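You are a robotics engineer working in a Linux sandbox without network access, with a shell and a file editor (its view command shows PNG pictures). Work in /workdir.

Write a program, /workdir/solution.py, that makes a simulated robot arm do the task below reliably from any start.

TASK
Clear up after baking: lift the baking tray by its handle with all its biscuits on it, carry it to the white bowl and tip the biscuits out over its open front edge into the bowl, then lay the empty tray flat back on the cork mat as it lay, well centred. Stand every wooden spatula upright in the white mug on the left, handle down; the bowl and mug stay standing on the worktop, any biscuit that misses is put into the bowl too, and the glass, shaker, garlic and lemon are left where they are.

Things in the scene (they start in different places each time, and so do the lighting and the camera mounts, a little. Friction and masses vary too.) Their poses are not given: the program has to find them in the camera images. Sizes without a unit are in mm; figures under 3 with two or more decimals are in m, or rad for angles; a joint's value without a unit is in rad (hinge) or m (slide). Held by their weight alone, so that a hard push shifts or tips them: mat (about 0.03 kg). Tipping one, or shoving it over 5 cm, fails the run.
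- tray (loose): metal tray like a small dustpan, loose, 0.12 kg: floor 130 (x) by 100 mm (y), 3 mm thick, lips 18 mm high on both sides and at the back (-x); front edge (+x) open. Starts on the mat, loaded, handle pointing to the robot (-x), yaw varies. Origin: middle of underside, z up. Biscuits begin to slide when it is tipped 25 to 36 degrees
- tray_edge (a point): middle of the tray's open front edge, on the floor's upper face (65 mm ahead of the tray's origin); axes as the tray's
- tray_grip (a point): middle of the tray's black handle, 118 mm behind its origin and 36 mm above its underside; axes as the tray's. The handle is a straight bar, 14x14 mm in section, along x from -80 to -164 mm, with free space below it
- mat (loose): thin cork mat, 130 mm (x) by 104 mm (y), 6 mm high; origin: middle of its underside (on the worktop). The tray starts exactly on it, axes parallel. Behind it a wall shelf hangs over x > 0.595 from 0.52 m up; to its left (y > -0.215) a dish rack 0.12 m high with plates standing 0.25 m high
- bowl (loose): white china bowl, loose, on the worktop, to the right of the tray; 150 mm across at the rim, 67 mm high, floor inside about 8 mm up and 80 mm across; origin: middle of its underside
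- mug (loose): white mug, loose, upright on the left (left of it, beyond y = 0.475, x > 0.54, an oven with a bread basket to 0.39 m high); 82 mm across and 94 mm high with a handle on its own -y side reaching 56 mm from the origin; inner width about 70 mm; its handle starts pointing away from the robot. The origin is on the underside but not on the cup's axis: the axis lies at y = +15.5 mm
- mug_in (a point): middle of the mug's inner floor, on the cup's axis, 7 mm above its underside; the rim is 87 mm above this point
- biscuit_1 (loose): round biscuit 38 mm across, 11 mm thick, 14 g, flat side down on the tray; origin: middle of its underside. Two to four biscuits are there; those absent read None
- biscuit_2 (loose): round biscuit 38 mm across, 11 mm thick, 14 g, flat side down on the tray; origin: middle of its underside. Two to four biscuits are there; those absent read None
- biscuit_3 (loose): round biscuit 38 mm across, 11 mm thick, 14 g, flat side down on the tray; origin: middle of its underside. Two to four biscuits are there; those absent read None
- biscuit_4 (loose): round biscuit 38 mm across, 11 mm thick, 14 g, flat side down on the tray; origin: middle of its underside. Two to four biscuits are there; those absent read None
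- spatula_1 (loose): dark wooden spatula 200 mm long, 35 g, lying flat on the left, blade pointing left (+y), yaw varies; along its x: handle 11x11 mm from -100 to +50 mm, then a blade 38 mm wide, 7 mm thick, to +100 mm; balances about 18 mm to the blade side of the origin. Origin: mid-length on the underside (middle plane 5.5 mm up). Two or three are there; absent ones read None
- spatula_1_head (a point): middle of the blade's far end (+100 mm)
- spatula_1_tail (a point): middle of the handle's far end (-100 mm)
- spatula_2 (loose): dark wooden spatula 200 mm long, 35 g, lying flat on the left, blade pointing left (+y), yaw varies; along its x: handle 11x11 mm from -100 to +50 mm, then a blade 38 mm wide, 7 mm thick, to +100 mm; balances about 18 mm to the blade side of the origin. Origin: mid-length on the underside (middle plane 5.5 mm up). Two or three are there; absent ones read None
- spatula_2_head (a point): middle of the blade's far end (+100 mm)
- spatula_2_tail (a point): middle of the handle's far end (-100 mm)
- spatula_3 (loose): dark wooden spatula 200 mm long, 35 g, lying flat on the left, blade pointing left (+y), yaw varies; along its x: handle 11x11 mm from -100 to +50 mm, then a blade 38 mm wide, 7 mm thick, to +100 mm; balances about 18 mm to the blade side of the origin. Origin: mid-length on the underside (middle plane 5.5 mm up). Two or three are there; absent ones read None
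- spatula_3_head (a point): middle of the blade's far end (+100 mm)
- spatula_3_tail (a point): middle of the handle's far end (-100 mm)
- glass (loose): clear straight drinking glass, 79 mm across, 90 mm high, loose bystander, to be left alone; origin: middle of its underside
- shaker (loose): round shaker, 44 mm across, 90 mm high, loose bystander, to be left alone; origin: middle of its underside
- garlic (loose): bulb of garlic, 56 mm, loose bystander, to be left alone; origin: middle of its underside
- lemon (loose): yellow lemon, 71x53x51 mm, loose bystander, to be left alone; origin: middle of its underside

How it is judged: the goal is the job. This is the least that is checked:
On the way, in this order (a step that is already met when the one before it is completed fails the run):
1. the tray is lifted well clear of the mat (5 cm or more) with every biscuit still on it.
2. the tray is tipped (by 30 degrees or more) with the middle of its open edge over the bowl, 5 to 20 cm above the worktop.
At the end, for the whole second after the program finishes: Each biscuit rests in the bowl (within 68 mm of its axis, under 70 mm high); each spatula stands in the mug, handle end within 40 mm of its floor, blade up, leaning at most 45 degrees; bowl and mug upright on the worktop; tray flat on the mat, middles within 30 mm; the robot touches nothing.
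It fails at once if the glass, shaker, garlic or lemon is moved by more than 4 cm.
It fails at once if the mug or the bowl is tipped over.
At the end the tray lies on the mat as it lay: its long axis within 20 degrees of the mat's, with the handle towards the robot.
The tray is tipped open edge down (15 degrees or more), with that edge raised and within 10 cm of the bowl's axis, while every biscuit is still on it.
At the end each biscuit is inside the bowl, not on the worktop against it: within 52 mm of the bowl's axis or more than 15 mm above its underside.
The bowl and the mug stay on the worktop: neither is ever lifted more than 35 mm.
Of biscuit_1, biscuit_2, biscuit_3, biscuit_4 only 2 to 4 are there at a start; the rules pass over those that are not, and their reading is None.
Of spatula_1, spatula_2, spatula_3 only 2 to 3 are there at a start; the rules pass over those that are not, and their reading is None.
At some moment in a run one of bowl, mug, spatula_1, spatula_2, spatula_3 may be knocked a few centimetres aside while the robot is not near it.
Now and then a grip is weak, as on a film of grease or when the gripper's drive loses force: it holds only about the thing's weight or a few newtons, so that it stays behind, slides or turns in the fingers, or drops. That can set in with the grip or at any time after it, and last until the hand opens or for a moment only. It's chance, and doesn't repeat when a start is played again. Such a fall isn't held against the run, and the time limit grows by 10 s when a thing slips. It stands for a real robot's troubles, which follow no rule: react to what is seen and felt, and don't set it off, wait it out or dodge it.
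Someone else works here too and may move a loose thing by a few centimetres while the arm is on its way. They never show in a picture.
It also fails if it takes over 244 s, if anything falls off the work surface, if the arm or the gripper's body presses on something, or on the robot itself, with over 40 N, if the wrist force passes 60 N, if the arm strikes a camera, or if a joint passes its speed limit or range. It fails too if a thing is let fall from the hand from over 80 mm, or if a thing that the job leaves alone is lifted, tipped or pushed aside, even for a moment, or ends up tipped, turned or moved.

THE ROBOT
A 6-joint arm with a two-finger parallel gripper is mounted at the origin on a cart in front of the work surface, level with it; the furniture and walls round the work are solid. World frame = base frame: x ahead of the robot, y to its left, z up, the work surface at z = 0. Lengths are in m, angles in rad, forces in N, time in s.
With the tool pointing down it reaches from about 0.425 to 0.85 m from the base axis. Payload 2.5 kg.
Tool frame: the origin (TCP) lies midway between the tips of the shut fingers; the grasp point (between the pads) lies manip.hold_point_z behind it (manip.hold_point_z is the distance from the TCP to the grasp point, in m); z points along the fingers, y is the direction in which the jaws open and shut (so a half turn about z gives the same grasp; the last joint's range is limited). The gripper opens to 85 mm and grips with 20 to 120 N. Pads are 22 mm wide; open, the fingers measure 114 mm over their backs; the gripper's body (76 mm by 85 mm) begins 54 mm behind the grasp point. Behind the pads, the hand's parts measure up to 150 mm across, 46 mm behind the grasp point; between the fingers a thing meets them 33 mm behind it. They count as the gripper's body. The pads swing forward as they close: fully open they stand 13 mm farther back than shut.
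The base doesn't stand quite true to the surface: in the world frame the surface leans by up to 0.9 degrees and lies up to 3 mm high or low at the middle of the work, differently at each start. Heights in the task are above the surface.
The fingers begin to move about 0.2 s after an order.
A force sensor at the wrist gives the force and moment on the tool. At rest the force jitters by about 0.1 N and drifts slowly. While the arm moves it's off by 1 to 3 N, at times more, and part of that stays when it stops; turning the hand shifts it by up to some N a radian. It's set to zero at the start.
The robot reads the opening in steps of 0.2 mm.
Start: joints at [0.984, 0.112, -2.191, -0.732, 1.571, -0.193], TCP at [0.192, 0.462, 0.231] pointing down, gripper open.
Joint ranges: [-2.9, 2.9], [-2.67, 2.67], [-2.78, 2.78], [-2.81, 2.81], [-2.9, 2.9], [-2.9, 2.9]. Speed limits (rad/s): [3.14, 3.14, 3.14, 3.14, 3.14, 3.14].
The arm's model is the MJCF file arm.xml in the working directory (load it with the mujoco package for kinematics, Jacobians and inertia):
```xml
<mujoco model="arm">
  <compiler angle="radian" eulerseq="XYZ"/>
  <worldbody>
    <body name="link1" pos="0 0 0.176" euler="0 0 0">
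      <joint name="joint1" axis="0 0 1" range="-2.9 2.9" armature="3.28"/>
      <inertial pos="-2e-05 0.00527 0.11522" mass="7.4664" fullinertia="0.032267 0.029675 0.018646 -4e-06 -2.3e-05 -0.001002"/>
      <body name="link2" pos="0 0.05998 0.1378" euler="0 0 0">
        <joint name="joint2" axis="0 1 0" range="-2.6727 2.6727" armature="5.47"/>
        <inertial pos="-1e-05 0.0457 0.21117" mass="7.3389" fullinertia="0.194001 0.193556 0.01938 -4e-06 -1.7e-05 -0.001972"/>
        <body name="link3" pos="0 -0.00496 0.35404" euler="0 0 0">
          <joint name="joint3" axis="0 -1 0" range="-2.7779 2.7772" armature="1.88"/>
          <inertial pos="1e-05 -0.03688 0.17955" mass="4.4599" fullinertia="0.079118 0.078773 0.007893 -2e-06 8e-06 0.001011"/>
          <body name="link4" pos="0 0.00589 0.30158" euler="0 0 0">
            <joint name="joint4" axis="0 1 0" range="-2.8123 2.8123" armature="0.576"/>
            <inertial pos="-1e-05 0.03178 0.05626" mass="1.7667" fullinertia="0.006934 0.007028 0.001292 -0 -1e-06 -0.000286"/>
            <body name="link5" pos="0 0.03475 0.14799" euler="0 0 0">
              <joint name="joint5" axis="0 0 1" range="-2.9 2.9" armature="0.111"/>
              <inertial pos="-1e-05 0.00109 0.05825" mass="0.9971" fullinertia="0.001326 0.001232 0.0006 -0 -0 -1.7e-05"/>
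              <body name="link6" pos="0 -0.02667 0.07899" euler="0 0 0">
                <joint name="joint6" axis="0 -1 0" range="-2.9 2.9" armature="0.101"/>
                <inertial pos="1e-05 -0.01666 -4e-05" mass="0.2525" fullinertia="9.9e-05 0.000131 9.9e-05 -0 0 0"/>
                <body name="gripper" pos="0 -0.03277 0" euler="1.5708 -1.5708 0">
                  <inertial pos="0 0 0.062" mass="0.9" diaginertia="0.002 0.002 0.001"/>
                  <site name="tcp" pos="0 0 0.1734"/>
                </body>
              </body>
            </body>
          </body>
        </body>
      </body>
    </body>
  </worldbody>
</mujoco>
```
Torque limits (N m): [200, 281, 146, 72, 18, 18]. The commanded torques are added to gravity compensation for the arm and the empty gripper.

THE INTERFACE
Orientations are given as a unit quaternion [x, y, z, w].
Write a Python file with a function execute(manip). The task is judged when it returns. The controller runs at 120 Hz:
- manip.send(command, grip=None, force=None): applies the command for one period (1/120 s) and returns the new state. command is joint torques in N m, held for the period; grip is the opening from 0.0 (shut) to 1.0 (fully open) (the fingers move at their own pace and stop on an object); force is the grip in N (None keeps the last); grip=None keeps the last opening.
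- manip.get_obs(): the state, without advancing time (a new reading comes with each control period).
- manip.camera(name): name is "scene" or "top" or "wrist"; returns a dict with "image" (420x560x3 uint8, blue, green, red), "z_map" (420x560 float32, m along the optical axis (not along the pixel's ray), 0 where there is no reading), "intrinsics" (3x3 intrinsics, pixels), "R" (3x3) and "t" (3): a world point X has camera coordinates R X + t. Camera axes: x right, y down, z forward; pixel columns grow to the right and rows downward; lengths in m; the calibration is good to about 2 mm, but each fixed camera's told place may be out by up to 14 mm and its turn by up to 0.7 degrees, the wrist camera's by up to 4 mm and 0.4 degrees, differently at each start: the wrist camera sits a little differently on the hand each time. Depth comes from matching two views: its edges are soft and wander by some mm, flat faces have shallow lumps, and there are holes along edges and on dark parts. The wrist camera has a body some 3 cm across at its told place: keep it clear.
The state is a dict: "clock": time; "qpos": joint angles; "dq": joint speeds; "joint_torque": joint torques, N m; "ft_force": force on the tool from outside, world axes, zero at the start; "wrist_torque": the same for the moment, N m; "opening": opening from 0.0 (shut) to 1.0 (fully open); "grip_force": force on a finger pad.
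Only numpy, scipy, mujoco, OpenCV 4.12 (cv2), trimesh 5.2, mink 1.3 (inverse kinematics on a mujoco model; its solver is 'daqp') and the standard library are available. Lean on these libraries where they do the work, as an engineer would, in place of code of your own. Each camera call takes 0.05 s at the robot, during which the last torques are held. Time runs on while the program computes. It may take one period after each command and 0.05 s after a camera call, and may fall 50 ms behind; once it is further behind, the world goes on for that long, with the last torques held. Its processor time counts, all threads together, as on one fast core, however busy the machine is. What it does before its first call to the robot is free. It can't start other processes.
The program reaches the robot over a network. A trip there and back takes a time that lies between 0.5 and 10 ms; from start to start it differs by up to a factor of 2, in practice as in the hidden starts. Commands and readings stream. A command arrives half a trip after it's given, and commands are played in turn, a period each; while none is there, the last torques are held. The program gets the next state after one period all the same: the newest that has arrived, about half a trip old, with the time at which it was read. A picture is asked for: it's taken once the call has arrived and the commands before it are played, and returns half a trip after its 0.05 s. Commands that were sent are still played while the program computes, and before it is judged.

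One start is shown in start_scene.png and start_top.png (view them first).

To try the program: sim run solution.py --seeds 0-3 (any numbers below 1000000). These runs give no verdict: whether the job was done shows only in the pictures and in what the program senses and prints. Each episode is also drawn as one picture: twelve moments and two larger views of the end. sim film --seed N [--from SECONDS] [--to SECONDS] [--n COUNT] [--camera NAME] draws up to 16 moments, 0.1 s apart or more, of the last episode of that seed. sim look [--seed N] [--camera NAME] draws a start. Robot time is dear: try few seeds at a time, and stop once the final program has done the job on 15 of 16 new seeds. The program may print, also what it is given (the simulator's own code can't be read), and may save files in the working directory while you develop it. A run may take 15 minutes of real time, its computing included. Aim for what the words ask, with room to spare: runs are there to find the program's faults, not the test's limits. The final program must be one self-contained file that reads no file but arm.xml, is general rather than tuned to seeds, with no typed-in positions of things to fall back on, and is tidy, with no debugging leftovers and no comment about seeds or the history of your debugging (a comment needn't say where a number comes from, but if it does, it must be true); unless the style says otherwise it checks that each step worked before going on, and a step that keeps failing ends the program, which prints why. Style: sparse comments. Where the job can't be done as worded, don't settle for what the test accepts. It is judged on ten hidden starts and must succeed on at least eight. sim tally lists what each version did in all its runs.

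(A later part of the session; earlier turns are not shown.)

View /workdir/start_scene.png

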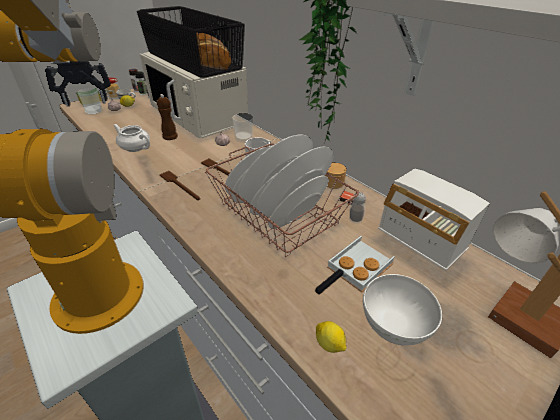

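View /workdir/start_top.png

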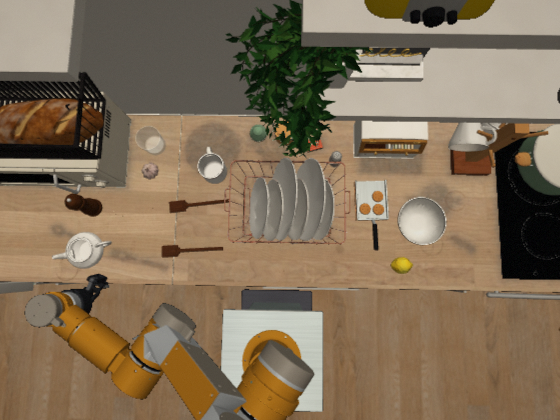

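```bash
cd /workdir; cat > dev/p1_arm.py <<'E'
"""Tip the biscuits from the tray into the bowl, lay the tray back, stand the spatulas in the mug."""
from collections import namedtuple
from itertools import product

import cv2
import mujoco
import numpy as np
from scipy.interpolate import CubicSpline
from scipy.optimize import least_squares
from scipy.spatial import cKDTree
from scipy.spatial.transform import Rotation, Slerp

cv2.setNumThreads(1)

DT = 1 / 120
DEG = np.pi / 180
X, Y, UP = np.eye(3)
REST = np.zeros(6)
STROKE = 0.085

TRAY_GRIP = np.array([-0.110, 0.0, 0.036])
TRAY_EDGE = np.array([0.065, 0.0, 0.003])
MAT_HEIGHT = 0.006
BOWL_RIM = (0.073, 0.065)  # radius, height
MUG_RIM = (0.039, 0.092)
MUG_FLOOR = 0.007
SPATULA_BALANCE = 0.118  # from the tail
RACK_SIDE = -0.215
OVEN_CORNER = (0.54, 0.475, 0.39)

Pose = namedtuple("Pose", "p R")
Rod = namedtuple("Rod", "start axis length")


class Failure(Exception):
    pass


class Unreachable(Failure):
    pass


class Setback(Exception):
    """A step went wrong in a way that another try can mend."""


def rot(axis, angle):
    return Rotation.from_rotvec(axis * angle).as_matrix()


def heading(yaw):
    return np.array([np.cos(yaw), np.sin(yaw), 0.0])


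def yaw_of(v):
    return np.arctan2(v[1], v[0])


def unit(v):
    return v / np.linalg.norm(v)


def apart(a, b):
    return np.linalg.norm((a - b)[..., :2], axis=-1)


def wrap(angle):
    return (angle + np.pi) % (2 * np.pi) - np.pi


def ease(t):
    return t ** 3 * (10 - 15 * t + 6 * t * t)


def frame(x, z):
    y = unit(np.cross(z, x))
    return np.column_stack([unit(x), y, np.cross(unit(x), y)])


def compose(a, b):
    return Pose(a.p + a.R @ b.p, a.R @ b.R)


def inverse(a):
    return Pose(-a.R.T @ a.p, a.R.T)


def local(pose, points):
    return (points - pose.p) @ pose.R


def shifted(pose, by):
    return Pose(pose.p + by, pose.R)


def tool(yaw, tilt=0.0):
    """Hand pointing down with the camera's side towards yaw; tilt swings the fingers that way."""
    return rot(UP, yaw) @ np.diag([1.0, -1.0, -1.0]) @ rot(Y, tilt)


class Arm:
    BANDWIDTH = np.array([20.0, 20, 20, 22, 26, 26])
    DRY_FRICTION = np.array([2.0, 3.8, 1.6, 1.0, 0.2, 0.2])
    VISCOUS_FRICTION = np.array([2.5, 4.5, 1.8, 1.2, 0.25, 0.15])
    BUMP = 18.0

    def __init__(self, manip):
        self.io = manip
        self.model = mujoco.MjModel.from_xml_path("arm.xml")
        self.model.opt.gravity[:] = 0
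        self.model.jnt_limited[:] = 0
        self.data = mujoco.MjData(self.model)
        self.limit = self.model.jnt_range[:, 1] - 0.08
        self.obs = manip.get_obs()
        self.q, self.v = self.obs["qpos"].copy(), REST
        self.bias = np.zeros(6)
        self.force, self.moment = np.zeros(3), np.zeros(3)
        self.grip, self.squeeze = 1.0, 40.0

    def fk(self, q):
        self.data.qpos[:] = q
        mujoco.mj_kinematics(self.model, self.data)
        return Pose(self.data.site_xpos[0].copy(), self.data.site_xmat[0].reshape(3, 3).copy())

    def pose(self):
        return self.fk(self.obs["qpos"])

    def goal(self):
        return self.fk(self.q)

    def gap(self):
        return self.obs["opening"] * STROKE

    def forearm(self, q):
        self.fk(q)
        return np.linspace(self.data.body("link4").xpos, self.data.body("link6").xpos, 6)

    def ik(self, pose, q=None):
        if q is None:
            base = yaw_of(pose.p) - 0.15
            q = [base, 0.3, -2.0, -0.73, np.pi / 2, wrap(base - yaw_of(pose.R[:, 1]) - np.pi / 2)]
        q, J = np.array(q, float), np.zeros((6, 6))
        for _ in range(40):
            now = self.fk(q)
            error = np.r_[pose.p - now.p, Rotation.from_matrix(pose.R @ now.R.T).as_rotvec()]
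            if error @ error < 1e-10:
                if np.all(np.abs(q) < self.limit):
                    return q
                break
            mujoco.mj_comPos(self.model, self.data)
            mujoco.mj_jacSite(self.model, self.data, J[:3], J[3:], 0)
            step = J.T @ np.linalg.solve(J @ J.T + 1e-6 * np.eye(6), error)
            q += step / max(1.0, np.abs(step).max() / 0.4)
        raise Unreachable(f"the hand cannot reach {np.round(pose.p, 3)}")

    def dynamics(self, v, a):
        self.data.qpos[:], self.data.qvel[:], self.data.qacc[:] = self.q, v, a
        mujoco.mj_inverse(self.model, self.data)
        return self.data.qfrc_inverse.copy()

    def tick(self, q, v=REST, a=REST):
        # Readings lag the commands, so they are compared with the previous set point.
        error, rate = self.q - self.obs["qpos"], self.v - self.obs["dq"]
        self.q, self.v = q, v
        w = self.BANDWIDTH
        self.bias += self.dynamics(REST, 0.2 * w ** 3 * error * DT)
        torque = self.dynamics(v, a + w ** 2 * error + 1.6 * w * rate) + self.bias
        torque += self.DRY_FRICTION * np.tanh(v / 0.02) + self.VISCOUS_FRICTION * v
        self.obs = self.io.send(torque, grip=self.grip, force=self.squeeze)
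        self.force += 0.3 * (self.obs["ft_force"] - self.force)
        self.moment += 0.3 * (self.obs["wrist_torque"] - self.moment)

    def wait(self, seconds):
        for _ in range(round(seconds / DT)):
            self.tick(self.q)

    def brake(self):
        v = self.v
        n = int(np.abs(v).max() / 6 / DT) + 1
        for left in np.arange(n)[::-1] / n:
            self.tick(self.q + v * left * DT, v * left, -v / (n * DT))

    def follow(self, knots, seconds, stop=None):
        """Run along joint-space knots; True if stop() cut the move short."""
        path = CubicSpline(np.linspace(0, 1, len(knots)), np.array(knots))
        t = np.linspace(0, 1, 60)
        rate = np.gradient(path(ease(t)), t, axis=0)
        bend = np.gradient(rate, t, axis=0)
        top_speed = np.array([1.2, 1.2, 1.2, 1.5, 1.5, 2.2])
        seconds = max(seconds, np.abs(rate / top_speed).max(), np.sqrt(np.abs(bend / top_speed).max() / 3))
        q = path(ease(np.linspace(0, 1, round(seconds / DT) + 1)))
        v = np.gradient(q, DT, axis=0)
        bump = max(self.BUMP, np.linalg.norm(self.force) + 6)
        for step in zip(q, v, np.gradient(v, DT, axis=0)):
            self.tick(*step)
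            if np.linalg.norm(self.force) > bump:
                self.brake()
                self.back_off()
                raise Setback("the hand ran into something")
            if stop and stop():
                self.brake()
                return True
        return False

    def back_off(self):
        here = self.goal()
        away = self.ik(shifted(here, 0.008 * unit(self.force)), self.q)
        for q in self.q + np.outer(ease(np.linspace(0, 1, 30)), away - self.q):
            self.tick(q)

    def swing(self, pose, seconds=0.4, stop=None):
        return self.follow([self.q, self.ik(pose)], seconds, stop)

    def trace(self, poses, seconds, stop=None):
        knots = [self.q]
        for pose in poses:
            knots.append(self.ik(pose, knots[-1]))
        return self.follow(knots, seconds, stop)

    def line(self, pose, speed=0.2, stop=None):
        start = self.goal()
        turn = Slerp([0, 1], Rotation.from_matrix([start.R, pose.R]))
        share = np.linspace(0, 1, 7)[1:]
        poses = map(Pose, start.p + np.outer(share, pose.p - start.p), turn(share).as_matrix())
        return self.trace(poses, 0.2 + np.linalg.norm(pose.p - start.p) / speed, stop)

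    def nudge(self, by, speed=0.2, stop=None):
        return self.line(shifted(self.goal(), by), speed, stop)

    def feel(self, by, threshold=2.5, speed=0.015):
        """Move slowly until something pushes back; True if it did."""
        self.wait(0.15)
        rest, along = self.force.copy(), unit(by)
        return self.nudge(by, speed, lambda: (rest - self.force) @ along > threshold)

    def set_gap(self, gap, squeeze=None):
        self.grip, self.squeeze = gap / STROKE, squeeze or self.squeeze

    def fingers(self, gap, squeeze=None):
        self.set_gap(gap, squeeze)
        self.wait(0.3)
        for _ in range(20):
            before = self.gap()
            self.wait(0.1)
            if abs(self.gap() - before) < 0.0003:
                break
E
cat > dev/p2_see.py <<'E'


class View:
    """One picture as world points, with heights above the worktop and light-balanced colours."""

    WOOD = np.array([100.0, 126.0, 150.0])

    def __init__(self, shot, hand, previous=None):
        depth, K, R = shot["z_map"], shot["intrinsics"], shot["R"]
        rows, cols = np.indices(depth.shape, dtype=np.float32)
        to_world = np.c_[R.T @ np.linalg.inv(K), -R.T @ shot["t"]].astype(np.float32)
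        xyz = cv2.transform(cv2.merge([cols * depth, rows * depth, depth]), to_world)
        x, y, z = cv2.split(cv2.transform(xyz, np.c_[hand.R.T, -hand.R.T @ hand.p].astype(np.float32)))
        own = (depth > 0) & (np.abs(x) < 0.045) & (np.abs(y) < 0.09) & (z < 0.002) & (z > -0.2)
        self.own = cv2.dilate(own.astype(np.uint8), np.ones((15, 15))).astype(bool)[depth > 0]
        self.hand, self.shot = hand, shot
        self.points = xyz[depth > 0]
        colours = shot["image"][depth > 0]
        self.plane = np.zeros(3) if previous is None else previous.plane
        self.gain = np.ones(3) if previous is None else previous.gain
        self.fit_worktop(self.points[::23], colours[::23], previous is None)
        self.height = self.points[:, 2] - self.level(self.points)
        balanced = cv2.transform(colours[None], np.diag(self.gain))
        self.hue, self.sat, self.val = cv2.cvtColor(balanced, cv2.COLOR_BGR2HSV)[0].T

    def fit_worktop(self, points, colours, first):
        A = np.c_[points[:, :2] - (0.45, 0), np.ones(len(points))]
        wood = (points[:, 0] > 0.26) & (colours[:, 2] > 1.2 * colours[:, 0])
        stiff = np.diag([0.3, 0.3, 0.0]) * (0.01 if first else 1)
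        plane = self.plane
        for band in (0.025, 0.008, 0.004, 0.003):
            on = wood & (np.abs(points[:, 2] - A @ plane) < band)
            if on.sum() < 400:
                return
            plane = np.linalg.solve(A[on].T @ A[on] + stiff, A[on].T @ points[on, 2] + stiff @ self.plane)
        self.plane, self.gain = plane, self.WOOD / np.median(colours[on], axis=0)

    def level(self, p):
        return (p[..., 0] - 0.45) * self.plane[0] + p[..., 1] * self.plane[1] + self.plane[2]

    def above(self, p, height=0.0):
        return np.array([p[0], p[1], self.level(np.asarray(p)) + height])

    def normal(self):
        return unit(np.array([-self.plane[0], -self.plane[1], 1.0]))

    def between(self, low, high):
        return (self.height > low) & (self.height < high)

    def pale(self):
        return (self.sat < 50) & (self.val > 70)

    def black(self):
        return (self.val < 58) & (self.sat < 110) & ~self.own

    def brown(self):
        return (self.hue > 3) & (self.hue < 17) & (self.sat > 130) & (self.val < 135) & (self.val > 25)

    def golden(self):
        return (self.hue > 11) & (self.hue < 21) & (self.sat > 112) & (self.val > 95)


def thin(points, cell):
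    """The mean of the points in each cube of side cell."""
    if not len(points):
        return points
    keys = (np.floor(points / cell).astype(np.int64) + 2048) @ np.array([1 << 24, 1 << 12, 1])
    _, which, count = np.unique(keys, return_inverse=True, return_counts=True)
    return np.column_stack([np.bincount(which, c) / count for c in points.T])


def principal_axes(points):
    middle = points.mean(0)
    return middle, np.linalg.eigh(np.cov((points - middle).T))[1].T[::-1]


def along_and_off(rod, points):
    along = (points - rod.start) @ rod.axis
    return along, np.linalg.norm(points - rod.start - np.outer(along, rod.axis), axis=1)


def find_rods(points, shortest, radius=0.008):
    """Straight bars among thinned points, best supported first."""
    rng, rods = np.random.default_rng(0), []
    for _ in range(6):
        if len(points) < 25:
            break
        a, b = points[rng.integers(len(points), size=(2, 200))]
        axes = (b - a) / (np.linalg.norm(b - a, axis=1, keepdims=True) + 1e-9)
        sample = points[::len(points) // 700 + 1]
        along = sample @ axes.T - (a * axes).sum(1)
        off = (sample ** 2).sum(1)[:, None] - 2 * sample @ a.T + (a ** 2).sum(1) - along ** 2
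        best = np.maximum(0, 1 - (off / radius ** 2) ** 2).sum(0).argmax()
        rod = Rod(a[best], axes[best], 0.0)
        for _ in range(3):
            along, off = along_and_off(rod, points)
            core = np.flatnonzero(off < radius)
            core = core[np.argsort(along[core])]
            core = max(np.split(core, np.flatnonzero(np.diff(along[core]) > 0.03) + 1), key=len)
            if len(core) < 10:
                return rods
            middle, (axis, _, _) = principal_axes(points[core])
            reach = (points[core] - middle) @ axis
            rod = Rod(middle + reach.min() * axis, axis, np.ptp(reach))
        if rod.length > shortest:
            rods.append(rod)
        along, off = along_and_off(rod, points)
        points = points[(off > 1.6 * radius) | (along < -radius) | (along > rod.length + radius)]
    return rods


def reverse(rod):
    return Rod(rod.start + rod.length * rod.axis, -rod.axis, rod.length)


def find_rims(view, rim, where, coverage):
    """Centres, on the worktop, of pale level rings of the given size."""
    radius, height = rim
    cell = 0.003
    points = view.points[view.between(height - 0.008, height + 0.008) & view.pale() & where]
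    if len(points) < 30:
        return []
    points = thin(points, 0.002)[:, :2]
    corner = points.min(0) - radius
    grid = np.zeros(((points.max(0) + radius - corner) / cell).astype(int) + 1, np.float32)
    grid[tuple(((points - corner) / cell).astype(int).T)] = 1
    n = int(radius / cell) + 6
    miss = np.abs(np.hypot(*np.mgrid[-n:n + 1, -n:n + 1]) * cell - radius)
    kernel = np.where(miss < 0.004, 1.0, -0.3 * (miss < 0.014))
    votes = cv2.filter2D(grid, -1, kernel, borderType=cv2.BORDER_CONSTANT)
    found = []
    for _ in range(3):
        i, j = np.unravel_index(votes.argmax(), votes.shape)
        cv2.circle(votes, (int(j), int(i)), n // 2, -1e3, -1)
        centre = corner + (np.array([i, j]) + 0.5) * cell
        ring = points[np.abs(apart(points, centre) - radius) < 0.006]
        sectors = np.unique(np.floor(yaw_of((ring - centre).T) / (10 * DEG)))
        if len(sectors) >= 36 * coverage:
            fit = least_squares(lambda c: apart(ring, c) - radius, centre, loss="soft_l1", f_scale=0.002)
            found.append(view.above(fit.x))
    return found


def find_bowl(view, coverage=0.6):
    rims = find_rims(view, BOWL_RIM, (view.points[:, 1] < RACK_SIDE) & (view.points[:, 0] < 0.7), coverage)
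    return rims[0] if rims else None


def find_mug(view, coverage=0.55):
    zone = (view.points[:, 1] > 0.1) & (view.points[:, 1] < OVEN_CORNER[1])
    walls = view.between(0.03, 0.08) & ~view.brown()
    points, white = view.points[walls], view.sat[walls] < 35
    for centre in find_rims(view, MUG_RIM, zone, coverage):
        # The glass has the same rim, but the wood shows through its wall.
        near = apart(points, centre) < MUG_RIM[0] + 0.005
        if near.sum() > 50 and white[near].mean() > 0.55:
            return centre
    return None


def find_spatulas(view, mug):
    """Spatulas outside the mug, each as a rod from tail to head."""
    zone = (view.points[:, 1] > 0.03) & (view.points[:, 1] < 0.6) & ~view.own
    points = thin(view.points[view.brown() & view.between(0.002, 0.15) & zone], 0.003)
    found = []
    for rod in find_rods(points, 0.14):
        along, off = along_and_off(rod, points)
        wide = along[(off > 0.010) & (off < 0.021) & (along > 0) & (along < rod.length)]
        at_start, at_end = np.sum(wide < 0.05), np.sum(wide > rod.length - 0.05)
        if at_start > at_end:
            rod = reverse(rod)
        head = rod.start + rod.length * rod.axis
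        if max(at_start, at_end) < 25 or rod.length > 0.23 or apart(rod.start, mug) < MUG_RIM[0]:
            continue
        along, off = along_and_off(rod, points)
        middle, (axis, _, _) = principal_axes(points[(off < 0.01) & (along > 0) & (along < rod.length - 0.055)])
        axis = axis * np.sign(axis @ rod.axis)
        tail = middle + ((head - middle) @ axis - 0.198) * axis
        if apart(tail, mug) > MUG_RIM[0]:
            found.append(Rod(tail, axis, 0.2))
    return found


def find_held_spatula(view):
    """The part of a spatula that sticks out of the fingers, as a rod from the tail, in the hand's frame."""
    points = local(view.hand, view.points[view.brown()])
    points = thin(points[(np.abs(points[:, 1]) < 0.02) & (np.linalg.norm(points, axis=1) < 0.17)], 0.003)
    for rod in find_rods(points, 0.04):
        if np.linalg.norm(rod.start) < np.linalg.norm(reverse(rod).start):
            rod = reverse(rod)
        along, off = along_and_off(rod, np.array([[0.0, 0.0, -0.008]]))
        if off[0] < 0.02 and along[0] < rod.length + 0.03:
            # The camera sees the near face, half a handle from the middle line.
            behind = unit(np.cross(rod.axis, Y)) * np.sign(np.cross(rod.axis, Y)[2])
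            return Rod(rod.start + 0.005 * behind, rod.axis, along[0])
    return None


def find_tray(view):
    zone = (view.points[:, 1] < -0.15) & (view.points[:, 1] > -0.68) & (view.points[:, 0] < 0.66)
    dark = thin(view.points[view.black() & view.between(0.004, 0.2) & zone], 0.002)
    pale = thin(view.points[view.pale() & view.between(0.0, 0.15) & zone][::3], 0.004)
    best, support = None, 120
    for bar in find_rods(dark, 0.06, 0.010):
        if bar.length > 0.1:
            continue
        for rod, roll in product((bar, reverse(bar)), np.arange(-40, 41, 5) * DEG):
            R = frame(rod.axis, UP) @ rot(X, roll)
            pose = Pose(rod.start + rod.length / 2 * rod.axis - R @ (-0.122, 0, 0.042), R)
            x, y, z = np.abs(local(pose, pale) - (0, 0, 0.003)).T
            floor = (x < 0.06) & (y < 0.043) & (z < 0.007)
            if floor.sum() > support:
                best, support = (rod, pale[floor]), floor.sum()
    if best is None:
        return None
    rod, floor = best
    for _ in range(3):
        middle, (_, _, normal) = principal_axes(floor)
        miss = np.abs((floor - middle) @ normal)
        floor = floor[miss <= np.percentile(miss, 85)]
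    normal = normal * np.sign(normal[2])
    R = frame(rod.axis - (rod.axis @ normal) * normal, normal)
    p = rod.start + rod.length / 2 * rod.axis + 0.122 * R[:, 0]
    return Pose(p + ((middle - p) @ normal - 0.003) * normal, R)


def find_held_tray(view, expected):
    """How far the tray has pitched and sunk in the fingers, or None if it is not there."""
    points = local(expected, view.points[view.pale() & ~view.own][::5]) - TRAY_GRIP
    reach = np.hypot(points[:, 0], points[:, 2])
    points = thin(points[(np.abs(points[:, 1]) < 0.04) & (reach > 0.05) & (reach < 0.18)], 0.003)
    pitches = np.arange(-30, 80) * DEG
    drops = -np.outer(points[:, 0], np.sin(pitches)) - np.outer(points[:, 2], np.cos(pitches)) - 0.033
    sinks = np.arange(-12, 26) * 0.001
    votes = np.array([np.maximum(0, 1 - np.abs(drops - s) / 0.002).sum(0) for s in sinks])
    i, j = np.unravel_index(votes.argmax(), votes.shape)
    return (pitches[j], sinks[i]) if votes[i, j] > 50 else None


def find_mat(view, near):
    flat = view.between(0.0035, 0.009) & ~view.own & (view.sat > 60) & (apart(view.points, near.p) < 0.15)
    cells = ((view.points[flat, :2] - near.p[:2]) / 0.002 + 80).astype(int)
    grid = np.zeros((161, 161), np.uint8)
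    grid[cells[:, 1], cells[:, 0]] = 1
    grid = cv2.morphologyEx(grid, cv2.MORPH_CLOSE, np.ones((2, 2)), anchor=(0, 0))
    grid = cv2.morphologyEx(grid, cv2.MORPH_OPEN, np.ones((5, 5)))
    for outline in cv2.findContours(grid, cv2.RETR_EXTERNAL, cv2.CHAIN_APPROX_SIMPLE)[0]:
        centre, (a, b), angle = cv2.minAreaRect(outline)
        if abs(max(a, b) * 0.002 - 0.130) < 0.012 and abs(min(a, b) * 0.002 - 0.104) < 0.012:
            axis = heading(angle * DEG + (np.pi / 2 if b > a else 0))
            axis *= np.sign(axis @ near.R[:, 0])
            p = view.above(near.p[:2] + (np.array(centre) - 78.5) * 0.002, MAT_HEIGHT)
            return Pose(p, frame(axis - (axis @ view.normal()) * view.normal(), view.normal()))
    return None


def find_biscuits(view):
    """Middles of the biscuits' upper faces."""
    zone = (view.points[:, 1] < -0.19) & (view.points[:, 0] < 0.63) & ~view.own
    points = thin(view.points[view.golden() & view.between(0.008, 0.1) & zone], 0.003)
    found = []
    while len(points) > 60:
        tree = cKDTree(points)
        counts = tree.query_ball_point(points[::3], 0.018, return_length=True)
        if counts.max() < 70:
            break
        centre = points[::3][counts.argmax()]
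        for _ in range(4):
            centre = points[tree.query_ball_point(centre, 0.02)].mean(0)
        found.append(centre)
        points = points[np.linalg.norm(points - centre, axis=1) > 0.023]
    return found


def hand_outline(gap):
    """Points on the outside of the hand, its camera and the wrist, in the hand's frame."""
    half = gap / 2
    fingers = [(0.011, half + 0.004, 0.0), (0.011, half + 0.009, -0.004), (0.012, half + 0.0145, -0.025),
               (0.016, half + 0.033, -0.055), (0.02, half / 2 + 0.05, -0.08), (0.02, 0.072, -0.105)]
    body = [(0.038, y, z) for y in (0, 0.043) for z in (-0.075, -0.1, -0.13, -0.16)]
    wrist = [(0.05 * np.cos(a), 0.05 * np.sin(a), z) for a in (0, 0.8, 1.57) for z in (-0.19, -0.23, -0.28)]
    quarter = np.array(fingers + body + wrist)
    camera = list(product((0.052, 0.085), (-0.018, 0.018), (-0.16, -0.124)))
    return np.vstack([quarter * (i, j, 1) for i in (-1, 1) for j in (-1, 1)] + [camera])


class Obstacles:
    """What stands on the worktop, taken as solid from its top down, and the oven."""

    def __init__(self, tops):
        tops = thin(tops, 0.005)
        tops = tops[np.argsort(-tops[:, 2])]
        _, first = np.unique(np.floor(tops[:, :2] / 0.005) @ (4096, 1), return_index=True)
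        tops = tops[first]
        layers = [tops[tops[:, 2] > d] - d * UP for d in np.arange(0.012, 0.3, 0.012)]
        self.tree = cKDTree(np.vstack([tops, -UP] + layers), balanced_tree=False)

    def distance(self, points, limit=0.03):
        oven = np.linalg.norm(np.maximum((points - OVEN_CORNER) * (-1, -1, 1), 0), axis=-1)
        return np.minimum(np.minimum(self.tree.query(points, distance_upper_bound=limit)[0], oven), limit)
E
cat > dev/p3_job.py <<'E'


class Job:
    TRAY_LOOK = Pose(np.array([0.39, -0.37, 0.24]), tool(0))
    LEFT_LOOK = Pose(np.array([0.48, 0.31, 0.27]), tool(-90 * DEG))
    SPATULA_GAP = 0.032
    SPATULA_TILT = 30 * DEG

    def __init__(self, manip):
        self.io, self.arm = manip, Arm(manip)
        self.view = None
        self.mat = self.bowl = self.mug = None
        self.biscuits = 0
        self.tipped = False

    def say(self, text):
        print(f"{self.arm.obs['clock']:6.1f} s  {text}")

    def look(self):
        self.arm.wait(0.2)
        self.view = View(self.io.camera("wrist"), self.arm.pose(), self.view)
        self.arm.wait(DT)
        return self.view

    def look_from(self, pose):
        self.arm.swing(pose)
        return self.look()

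    def rise(self, height):
        here = self.arm.goal()
        if here.p[2] < height - 0.002:
            self.arm.nudge((height - here.p[2]) * UP)

    def cross_rack(self, side):
        """Pass over the plates, short of the plant and the shelf, to the left (+1) or right (-1)."""
        for s in (-side, side):
            self.arm.swing(Pose(0.47 * heading(s * 0.7) + 0.32 * UP, tool(0)))

    def clearance(self, obstacles, pose, gap, approach=()):
        """Room round the hand and forearm at pose and at the given offsets from it; -1 if out of reach."""
        try:
            forearm = self.arm.forearm(self.arm.ik(pose))
        except Unreachable:
            return -1.0
        if forearm[0, 2] < 0.14 or np.hypot(*forearm[0, :2]) < 0.19:
            return -1.0
        outline = pose.p + hand_outline(gap) @ pose.R.T
        swept = np.vstack([outline] + [outline + offset for offset in approach])
        return min(obstacles.distance(swept).min(), obstacles.distance(forearm, 0.09).min() - 0.055)

    def retry(self, what, step, tries):
        """Repeat step until it finds nothing left to do."""
        why = "it is still not done"
        for _ in range(tries):
            try:
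                if step():
                    return
            except Setback as setback:
                why = str(setback)
                self.say(f"{what}: {why}")
                self.let_go()
        raise Failure(f"could not {what}: {why}")

    def let_go(self):
        arm = self.arm
        if arm.grip == 0:
            if arm.gap() > 0.004:
                arm.feel((self.view.level(arm.goal().p) + 0.012 - arm.goal().p[2]) * UP, 4.0, 0.04)
            arm.fingers(0.045)
        self.rise(0.22)

    # The tray

    def on_tray(self, tray, biscuit):
        x, y, z = local(tray, biscuit)
        return abs(x) < 0.07 and abs(y) < 0.05 and 0 < z < 0.04

    def in_bowl(self, biscuit):
        return apart(biscuit, self.bowl) < 0.06

    def on_mat(self, tray):
        turn = Rotation.from_matrix(self.mat.R.T @ tray.R).magnitude()
        return np.linalg.norm(tray.p - self.mat.p) < 0.012 and turn < 7 * DEG

    def survey_tray(self):
        self.arm.set_gap(STROKE)
        tray = bowl = None
        for offset in (0 * X, 0.07 * (UP - Y) + 0.04 * X, 0.07 * UP - 0.04 * X):
            view = self.look_from(shifted(self.TRAY_LOOK, offset))
            tray, bowl = find_tray(view), find_bowl(view, 0.45)
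            if tray is not None and bowl is not None:
                self.bowl = bowl
                return tray, find_biscuits(view)
        raise Setback("the tray is not to be seen" if tray is None else "the bowl is not to be seen")

    def tray_step(self):
        tray, biscuits = self.survey_tray()
        load = [b for b in biscuits if self.on_tray(tray, b)]
        if self.mat is None:
            self.mat, self.biscuits = tray, len(load)
            self.say(f"{len(load)} biscuits on the tray")
        if self.tipped and not load and self.on_mat(tray):
            return True
        self.watch_bowl()
        self.grasp_tray(tray)
        self.lift_tray()
        if load or not self.tipped:
            self.tip_tray()
        self.lay_tray()
        return False

    def scene_bowl(self):
        self.arm.wait(0.1)
        view = View(self.io.camera("scene"), self.arm.pose())
        self.arm.wait(DT)
        rims = find_rims(view, BOWL_RIM, apart(view.points, self.bowl) < 0.16, 0.4)
        return rims[0] if rims else None

    def watch_bowl(self):
        """Tie the scene camera to the wrist camera, which cannot see the bowl under the tray."""
        seen = self.scene_bowl()
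        self.scene_offset = None if seen is None else self.bowl - seen

    def bowl_moved(self):
        seen = None if self.scene_offset is None else self.scene_bowl()
        if seen is None or apart(seen + self.scene_offset, self.bowl) < 0.007:
            return False
        self.bowl = self.view.above(seen + self.scene_offset)
        self.say("the bowl has moved")
        return True

    def handle_grasp(self, tray):
        R = tray.R @ tool(0)
        return Pose(tray.p + tray.R @ TRAY_GRIP + self.io.hold_point_z * R[:, 2], R)

    def grasp_tray(self, tray):
        arm = self.arm
        arm.set_gap(0.045)
        for _ in range(3):
            grasp = self.handle_grasp(tray)
            arm.line(shifted(grasp, -0.09 * grasp.R[:, 2]))
            before, tray = tray, find_tray(self.look())
            if tray is None:
                raise Setback("lost sight of the tray's handle")
            if apart(before.p, tray.p) < 0.012:
                break
        grasp = self.handle_grasp(tray)
        grasp = shifted(grasp, max(0.0, self.view.level(grasp.p) + 0.008 - grasp.p[2]) * UP)
        arm.line(grasp, 0.1)
        arm.fingers(0.0, 100)
        if not 0.009 < arm.gap() < 0.02:
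            raise Setback("the fingers missed the handle")
        self.held = compose(inverse(grasp), tray)

    def tray_now(self):
        return compose(self.arm.goal(), self.held)

    def hand_for(self, tray):
        return compose(tray, inverse(self.held))

    def check_tray(self):
        view = self.look()
        sag = find_held_tray(view, compose(view.hand, self.held)) if self.arm.gap() > 0.006 else None
        self.say(f"sag {sag} gap {self.arm.gap():.4f} m {self.arm.moment.round(3)}")
        if sag is None:
            raise Setback("the tray has left the fingers")
        if abs(sag[0]) > 5 * DEG or abs(sag[1]) > 0.007:
            raise Setback("the tray has slipped in the fingers")

    def carry_height(self):
        return self.bowl[2] + 0.084

    def lift_tray(self):
        self.arm.nudge(0.025 * UP, 0.06)
        self.check_tray()
        tray = self.tray_now()
        self.arm.line(self.hand_for(Pose(np.r_[tray.p[:2], self.carry_height()], rot(UP, yaw_of(tray.R[:, 0])))), 0.08)
        self.check_tray()

    def pouring(self, angle):
        """Pose of the tray over the bowl, tipped by angle, with its handle clear of the rack."""
        reach = np.clip((RACK_SIDE - 0.06 - self.bowl[1]) / 0.175, 0.3, np.sin(75 * DEG))
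        yaw = -np.arcsin(reach)
        R = rot(UP, yaw) @ rot(Y, angle)
        back = 0.022 * min(1.0, angle / (20 * DEG))
        edge = np.r_[self.bowl[:2], self.carry_height() + 0.003] - back * heading(yaw) - 0.014 * angle * UP
        return Pose(edge - R @ TRAY_EDGE, R)

    def tilt_tray(self, start, end, seconds):
        self.arm.trace([self.hand_for(self.pouring(a)) for a in np.linspace(start, end, 6)[1:] * DEG], seconds)

    def tip_tray(self):
        self.bowl_moved()
        self.arm.line(self.hand_for(self.pouring(0)), 0.05)
        if self.bowl_moved():
            self.arm.line(self.hand_for(self.pouring(0)), 0.05)
        self.check_tray()
        self.tilt_tray(0, 20, 1.0)
        self.tilt_tray(20, 50, 3.0)
        self.tipped = True
        self.arm.wait(0.4)
        self.tilt_tray(50, 0, 1.6)
        self.check_tray()

    def lay_tray(self):
        arm = self.arm
        mat = find_mat(self.view, self.mat)
        self.say(f"mat {mat and local(self.mat, mat.p).round(4)} {mat and yaw_of(self.mat.R.T @ mat.R[:, 0])}")
        if mat is not None and (apart(mat.p, self.mat.p) > 0.008):
            self.mat = mat
        arm.line(self.hand_for(Pose(np.r_[self.mat.p[:2], self.carry_height()], self.mat.R)), 0.1)
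        self.check_tray()
        arm.line(self.hand_for(shifted(self.mat, 0.008 * UP)), 0.1)
        if not arm.feel(-0.016 * UP, 1.5):
            self.say("felt no mat under the tray")
        self.say(f"laid {local(self.mat, self.tray_now().p).round(4)}")
        arm.fingers(0.045)
        self.rise(0.14)

    # The spatulas

    def survey_left(self):
        self.arm.set_gap(STROKE)
        view = self.look_from(self.LEFT_LOOK)
        mug = find_mug(view)
        if mug is None:
            mug = find_mug(self.look_from(shifted(self.LEFT_LOOK, 0.07 * X + 0.03 * UP)))
        if mug is None:
            raise Setback("the mug is not to be seen")
        self.mug = mug
        self.clutter = view.points[(view.height > 0.006) & (view.height < 0.4) & ~view.own][::3]
        return find_spatulas(view, mug)

    def spatula_step(self):
        spatulas = self.survey_left()
        self.say(f"{len(spatulas)} spatulas lying, mug {self.mug.round(3)}")
        if not spatulas:
            return True
        spatula = min(spatulas, key=lambda s: apart(s.start + 0.1 * s.axis, self.mug))
        plan = self.plan_insertion()
        self.grasp_spatula(spatula)
        self.insert_spatula(plan)
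        return False

    def spatula_grasp(self, spatula, site, tilt):
        R = tool(yaw_of(-spatula.axis), tilt)
        on_handle = spatula.start + site * spatula.axis
        lowest = max(self.view.level(on_handle) + 0.0015, on_handle[2] - 0.011)
        return Pose(np.r_[on_handle[:2], lowest + 0.011 * abs(np.sin(tilt))] + 0.002 * R[:, 2] * (1, 1, 0), R)

    def plan_spatula_grasp(self, spatula):
        along, off = along_and_off(spatula, self.clutter)
        itself = (along > -0.012) & (along < 0.212) & (off < np.where(along > 0.135, 0.027, 0.013))
        obstacles = Obstacles(self.clutter[~itself])
        best = (-np.inf, None)
        for tilt, offset in product((30, 22), (0, -0.012, 0.012, -0.024)):
            site = SPATULA_BALANCE + offset
            grasp = self.spatula_grasp(spatula, site, tilt * DEG)
            room = self.clearance(obstacles, grasp, self.SPATULA_GAP, np.outer((-0.03, -0.06), grasp.R[:, 2]))
            best = max(best, (min(room, 0.012) - 0.1 * abs(offset) - 0.0003 * (30 - tilt), site, tilt * DEG))
            self.arm.wait(DT)
            if room > 0.012:
                break
        self.say(f"grasp {best}")
        if best[0] < -0.5:
            raise Setback("no way to reach a spatula")
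        return best[1:]

    def grasp_spatula(self, spatula):
        arm = self.arm
        arm.set_gap(self.SPATULA_GAP)
        for _ in range(3):
            site, tilt = self.plan_spatula_grasp(spatula)
            grasp = self.spatula_grasp(spatula, site, tilt)
            # From here the whole spatula shows past the fingers.
            arm.swing(shifted(grasp, 0.11 * UP + 0.12 * spatula.axis * (1, 1, 0) * 0.5))
            seen = find_spatulas(self.look(), self.mug)
            if not seen:
                raise Setback("lost sight of the spatula")
            middle = spatula.start + site * spatula.axis
            spatula = min(seen, key=lambda s: apart(s.start + site * s.axis, middle))
            self.say(f"refined by {(spatula.start + site * spatula.axis - middle).round(4)}")
            if apart(spatula.start + site * spatula.axis, middle) < 0.01:
                break
        grasp = self.spatula_grasp(spatula, site, tilt)
        arm.line(shifted(grasp, -0.04 * grasp.R[:, 2]))
        arm.line(shifted(grasp, 0.007 * UP), 0.08)
        if arm.feel(-0.016 * UP):
            self.say(f"touch {(arm.pose().p - grasp.p).round(4)} {(arm.goal().p - grasp.p).round(4)}")
            arm.line(Pose(arm.pose().p + 0.003 * UP, grasp.R))
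        arm.fingers(0.0, 60)
        self.say(f"gap {arm.gap():.4f} f {arm.force.round(1)}")
        if not 0.007 < arm.gap() < 0.017:
            raise Setback("the fingers missed the spatula")
        arm.nudge(0.03 * UP, 0.08)
        self.check_spatula()

    def check_spatula(self):
        rod = find_held_spatula(self.look()) if self.arm.gap() > 0.005 else None
        if rod is None:
            raise Setback("the spatula has left the fingers")
        self.say(f"held {rod.start.round(4)} {rod.axis.round(3)} {rod.length:.3f} gap {self.arm.gap():.4f}")
        self.held = Pose(rod.start, frame(rod.axis * (1, 0, 1), -UP))

    def leaning(self, tail, side, lean):
        """Pose of a spatula on its tail, its blade leaning away from the hand, which is towards side."""
        return Pose(tail, frame(np.cos(lean) * UP - np.sin(lean) * heading(side), heading(side)))

    def plan_insertion(self):
        """Where in the mug the next tail goes, and from which side, to miss the spatulas already there."""
        view = self.look_from(Pose(self.mug + 0.02 * Y + 0.23 * UP, self.LEFT_LOOK.R))
        mug = find_mug(view, 0.45)
        if mug is None:
            raise Setback("the mug is not to be seen")
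        self.mug = mug
        inside = view.brown() & (view.height > 0.013) & ~view.own & (apart(view.points, mug) < 0.13)
        taken = Obstacles(view.points[inside])
        spots = [r * heading(a) for r in (0.01, 0.019) for a in np.arange(0, 360, 20) * DEG]
        shaft = np.arange(0.0, 0.2, 0.012)
        options = []
        for side, lean in product(np.array([105, 120, 135]) * DEG, np.array([8, 16]) * DEG):
            R = self.leaning(mug, side, lean).R
            fingers = [R @ (0.118, y, z) for y in (-0.032, 0.0, 0.032) for z in (-0.008, 0.012)]
            blade = [R @ (x, y, 0) for x in (0.15, 0.175, 0.2) for y in (-0.014, 0.014)]
            tails = mug + MUG_FLOOR * UP + np.array(spots)
            points = tails[:, None] + np.vstack([np.outer(shaft, R[:, 0]), fingers, blade])
            room = taken.distance(points).min(1) - 0.0065
            wall = 0.037 - 0.007 - np.maximum(apart(tails, mug), apart(tails + 0.09 * R[:, 0], mug))
            behind = np.array(spots) @ heading(side)
            score = np.minimum(np.minimum(room, wall), 0.011) + 0.2 * behind + 0.01 * lean - 0.002 * abs(side - 2.1)
            options += zip(score, range(len(spots)), [side] * len(spots), [lean] * len(spots), room, wall)
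        _, spot, side, lean, room, wall = max(options)
        self.say(f"plan {spots[spot].round(3)} {side/DEG:.0f} {lean/DEG:.0f} room {room:.4f} wall {wall:.4f}")
        return spots[spot], side, lean

    def insert_spatula(self, plan):
        arm = self.arm
        spot, side, lean = plan
        self.rise(0.17)
        peek = self.leaning(self.mug + 0.085 * heading(side) + 0.135 * UP, side, 28 * DEG)
        arm.swing(self.hand_for(peek))
        self.check_spatula()
        mug = find_mug(self.view, 0.4)
        self.say(f"mug {mug is not None and (mug - self.mug).round(4)}")
        if mug is not None:
            self.mug = mug
        goal = self.leaning(self.mug + spot + MUG_FLOOR * UP, side, lean)
        axis = goal.R[:, 0]
        arm.line(self.hand_for(shifted(goal, 0.115 * axis)), 0.12)
        self.check_spatula()
        arm.line(self.hand_for(shifted(goal, 0.1 * axis)), 0.12)
        arm.feel(-0.088 * axis, 2.0, 0.05) or arm.feel(-0.024 * axis, 2.0)
        left = (self.tray_now().p - goal.p) @ axis
        self.say(f"left {left:.4f} f {arm.force.round(1)}")
        if left > 0.015:
            arm.nudge(0.1 * axis, 0.1)
            raise Setback("the spatula was stopped short of the mug's floor")
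        arm.nudge(0.001 * axis)
        arm.fingers(0.04)
        arm.wait(0.2)
        arm.nudge(0.04 * heading(side) + 0.015 * UP, 0.1)
        arm.nudge(0.01 * heading(side) + 0.1 * UP)

    def run(self):
        self.cross_rack(-1)
        self.retry("empty the tray", self.tray_step, 6)
        self.say(f"biscuits {[(b - self.bowl).round(3) for b in find_biscuits(self.view)]}")
        self.cross_rack(1)
        self.retry("stand the spatulas in the mug", self.spatula_step, 8)
        self.say("done")


def execute(manip):
    job = Job(manip)
    try:
        job.run()
    except (Failure, Setback) as reason:
        job.say(f"stopped: {reason}")
    job.arm.wait(0.3)
E
cat > dev/hook.py <<'E'


import pickle as _pk, os as _os, traceback as _tb
_execute = execute
def execute(manip):
    rec = {'shots': [], 'log': []}
    last = {}
    class M:
        hold_point_z = manip.hold_point_z
        def get_obs(s): return manip.get_obs()
        def send(s, *a, **k):
            o = manip.send(*a, **k); last['o'] = o
            rec['log'].append((o, k['grip'], last['arm'].q))
            return o
        def camera(s, n):
            c = manip.camera(n); rec['shots'].append((last['o']['clock'], n, c, last['arm'].pose())); return c
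    init = Arm.__init__
    def wrapped(s, m): init(s, m); last['arm'] = s
    Arm.__init__ = wrapped
    try: _execute(M())
    except Exception: print(_tb.format_exc())
    rec['shots'] = [(t, n, c, tuple(p)) for t, n, c, p in rec['shots']]
    rec['log'] = np.array([np.r_[o['clock'], q, o['qpos'], o['ft_force'], o['wrist_torque'], o['opening'], o['grip_force'], g] for o, g, q in rec['log']])
    n = len([f for f in _os.listdir('data') if f.startswith('r')])
    _pk.dump(rec, open(f'data/r{n}.pkl', 'wb')); print('record', n)
E
cat > dev/mk.sh <<'E'
cd /workdir; cat dev/p1_arm.py dev/p2_see.py dev/p3_job.py > solution.py; cat solution.py dev/hook.py > dev/run.py
E
sh dev/mk.sh; cat > dev/off.py <<'E'
import sys,pickle,time;sys.path.insert(0,'/workdir')
from solution import *
np.set_printoptions(precision=4,suppress=True,linewidth=200)
import os;os.chdir('/workdir')
class M:
    def get_obs(s):return {'qpos':np.zeros(6)}
A=Arm(M())
def T(n,f,*a):
    t=time.process_time();r=f(*a);print('  ',n,f'{1e3*(time.process_time()-t):.0f}ms',r if n!='view' else (r.plane,r.gain));return r
E
cd dev; python -c "
from off import *
V=pickle.load(open('data/w0.pkl','rb'));v=None
for k in V:
  if k in('log','top'):continue
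  print(k)
  if k=='scene':
    T('bowl',find_bowl,View(V[k],A.fk(np.zeros(6))));continue
  v=T('view',View,V[k],A.fk(V[k]['q']),v)
  if k[:2] in('sp','mu'):
    T('mug',find_mug,v);T('sp',find_spatulas,v,np.array([.59,.2,0]));T('ob',Obstacles,v.points[(v.height>.006)&~v.own][::3])
  else:
    T('tray',find_tray,v);T('bowl',find_bowl,v);T('bisc',find_biscuits,v)
"
```

```text
scene
   bowl 5ms [ 0.4319 -0.4593 -0.0072]
sp0
   view 10ms (array([ 0.0129,  0.0039, -0.0027]), array([0.9009, 0.913 , 0.9146]))
   mug 2ms None
   sp 8ms [Rod(start=array([0.491 , 0.1917, 0.009 ]), axis=array([-0.037 ,  0.9993,  0.0005]), length=0.2), Rod(start=array([0.4224, 0.1556, 0.0071]), axis=array([-0.0873,  0.9961,  0.0086]), length=0.2), Rod(start=array([0.3448, 0.18  , 0.006 ]), axis=array([-0.0835,  0.9965,  0.006 ]), length=0.2)]
   ob 1ms <solution.Obstacles object at 0x7f6ed2435940>
mug0
   view 14ms (array([ 0.0115,  0.0035, -0.0018]), array([0.9709, 0.9844, 0.9804]))
   mug 6ms [0.5909 0.195  0.0005]
   sp 8ms [Rod(start=array([0.4254, 0.1402, 0.0072]), axis=array([-0.0909,  0.9958,  0.0067]), length=0.2), Rod(start=array([0.4945, 0.1927, 0.0078]), axis=array([-0.0537,  0.9985,  0.0137]), length=0.2), Rod(start=array([0.3488, 0.1574, 0.0057]), axis=array([-0.0953,  0.9954,  0.0045]), length=0.2)]
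   ob 2ms <solution.Obstacles object at 0x7f6ed1828e10>
mug1
   view 11ms (array([ 0.0174,  0.0021, -0.0021]), array([0.9615, 0.9767, 0.9804]))
   mug 6ms [0.5915 0.1931 0.0008]
   sp 8ms [Rod(start=array([0.3464, 0.1784, 0.0047]), axis=array([-0.0743,  0.9972,  0.01  ]), length=0.2), Rod(start=array([0.4245, 0.1552, 0.0067]), axis=array([-0.0832,  0.9965,  0.0109]), length=0.2), Rod(start=array([0.4956, 0.1908, 0.0083]), axis=array([-0.052 ,  0.9986,  0.0049]), length=0.2)]
   ob 2ms <solution.Obstacles object at 0x7f6ed1828e10>
sp1
   view 11ms (array([ 0.0177,  0.0007, -0.0012]), array([0.9524, 0.9618, 0.9615]))
   mug 3ms None
   sp 9ms [Rod(start=array([0.4943, 0.1914, 0.0087]), axis=array([-0.0527,  0.9986,  0.0046]), length=0.2), Rod(start=array([0.3463, 0.1793, 0.0062]), axis=array([-0.0808,  0.9967,  0.0072]), length=0.2), Rod(start=array([0.4241, 0.154 , 0.0086]), axis=array([-0.0922,  0.9957, -0.0064]), length=0.2)]
   ob 1ms <solution.Obstacles object at 0x7f6ef72ced70>
sp2
   view 11ms (array([ 0.0176,  0.0023, -0.0016]), array([0.9009, 0.913 , 0.9146]))
   mug 3ms None
   sp 7ms [Rod(start=array([0.4239, 0.1548, 0.0081]), axis=array([-0.0911,  0.9958,  0.0023]), length=0.2), Rod(start=array([0.4948, 0.1878, 0.0086]), axis=array([-0.0617,  0.998 ,  0.0122]), length=0.2)]
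   ob 1ms <solution.Obstacles object at 0x7f6ef72ceb10>
tray0
   view 11ms (array([ 0.0128,  0.0074, -0.0011]), array([1.0309, 1.0413, 1.0417]))
   tray 10ms Pose(p=array([ 0.4646, -0.3094,  0.0031]), R=array([[ 0.9997, -0.0216, -0.0088],
       [ 0.0216,  0.9998,  0.0011],
       [ 0.0088, -0.0013,  1.    ]]))
   bowl 5ms [ 0.4196 -0.4406 -0.0047]
   bisc 3ms [array([ 0.4369, -0.3333,  0.0144]), array([ 0.4793, -0.33  ,  0.0155]), array([ 0.4336, -0.2864,  0.0151])]
tray1
   view 12ms (array([ 0.0125,  0.0072, -0.0011]), array([1.0309, 1.0413, 1.0345]))
   tray 10ms Pose(p=array([ 0.463 , -0.3074,  0.0029]), R=array([[ 0.9996, -0.0283, -0.0049],
       [ 0.0282,  0.9993, -0.0258],
       [ 0.0057,  0.0257,  0.9997]]))
   bowl 3ms None
   bisc 3ms [array([ 0.433 , -0.2866,  0.015 ]), array([ 0.4367, -0.3333,  0.0145]), array([ 0.4791, -0.3299,  0.0151])]
bowl
   view 11ms (array([ 0.0125,  0.0075, -0.0005]), array([1.0526, 1.0678, 1.0638]))
   tray 14ms Pose(p=array([ 0.4675, -0.3171,  0.0035]), R=array([[ 0.9995,  0.0294, -0.0094],
       [-0.0294,  0.9996,  0.003 ],
       [ 0.0095, -0.0027,  1.    ]]))
   bowl 5ms [ 0.4194 -0.4408 -0.0042]
   bisc 3ms [array([ 0.4371, -0.3341,  0.0154]), array([ 0.4337, -0.2879,  0.0156]), array([ 0.4798, -0.3309,  0.0158])]
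shut
   view 12ms (array([ 0.0129,  0.0074, -0.0006]), array([0.9524, 0.9618, 0.9615]))
   tray 14ms Pose(p=array([ 0.4643, -0.3137,  0.0038]), R=array([[ 0.9999, -0.0028, -0.0105],
       [ 0.0028,  1.    , -0.002 ],
       [ 0.0105,  0.002 ,  0.9999]]))
   bowl 5ms [ 0.4197 -0.4408 -0.0042]
   bisc 3ms [array([ 0.4367, -0.3343,  0.0154]), array([ 0.4339, -0.2875,  0.0157]), array([ 0.4796, -0.3306,  0.0157])]
```

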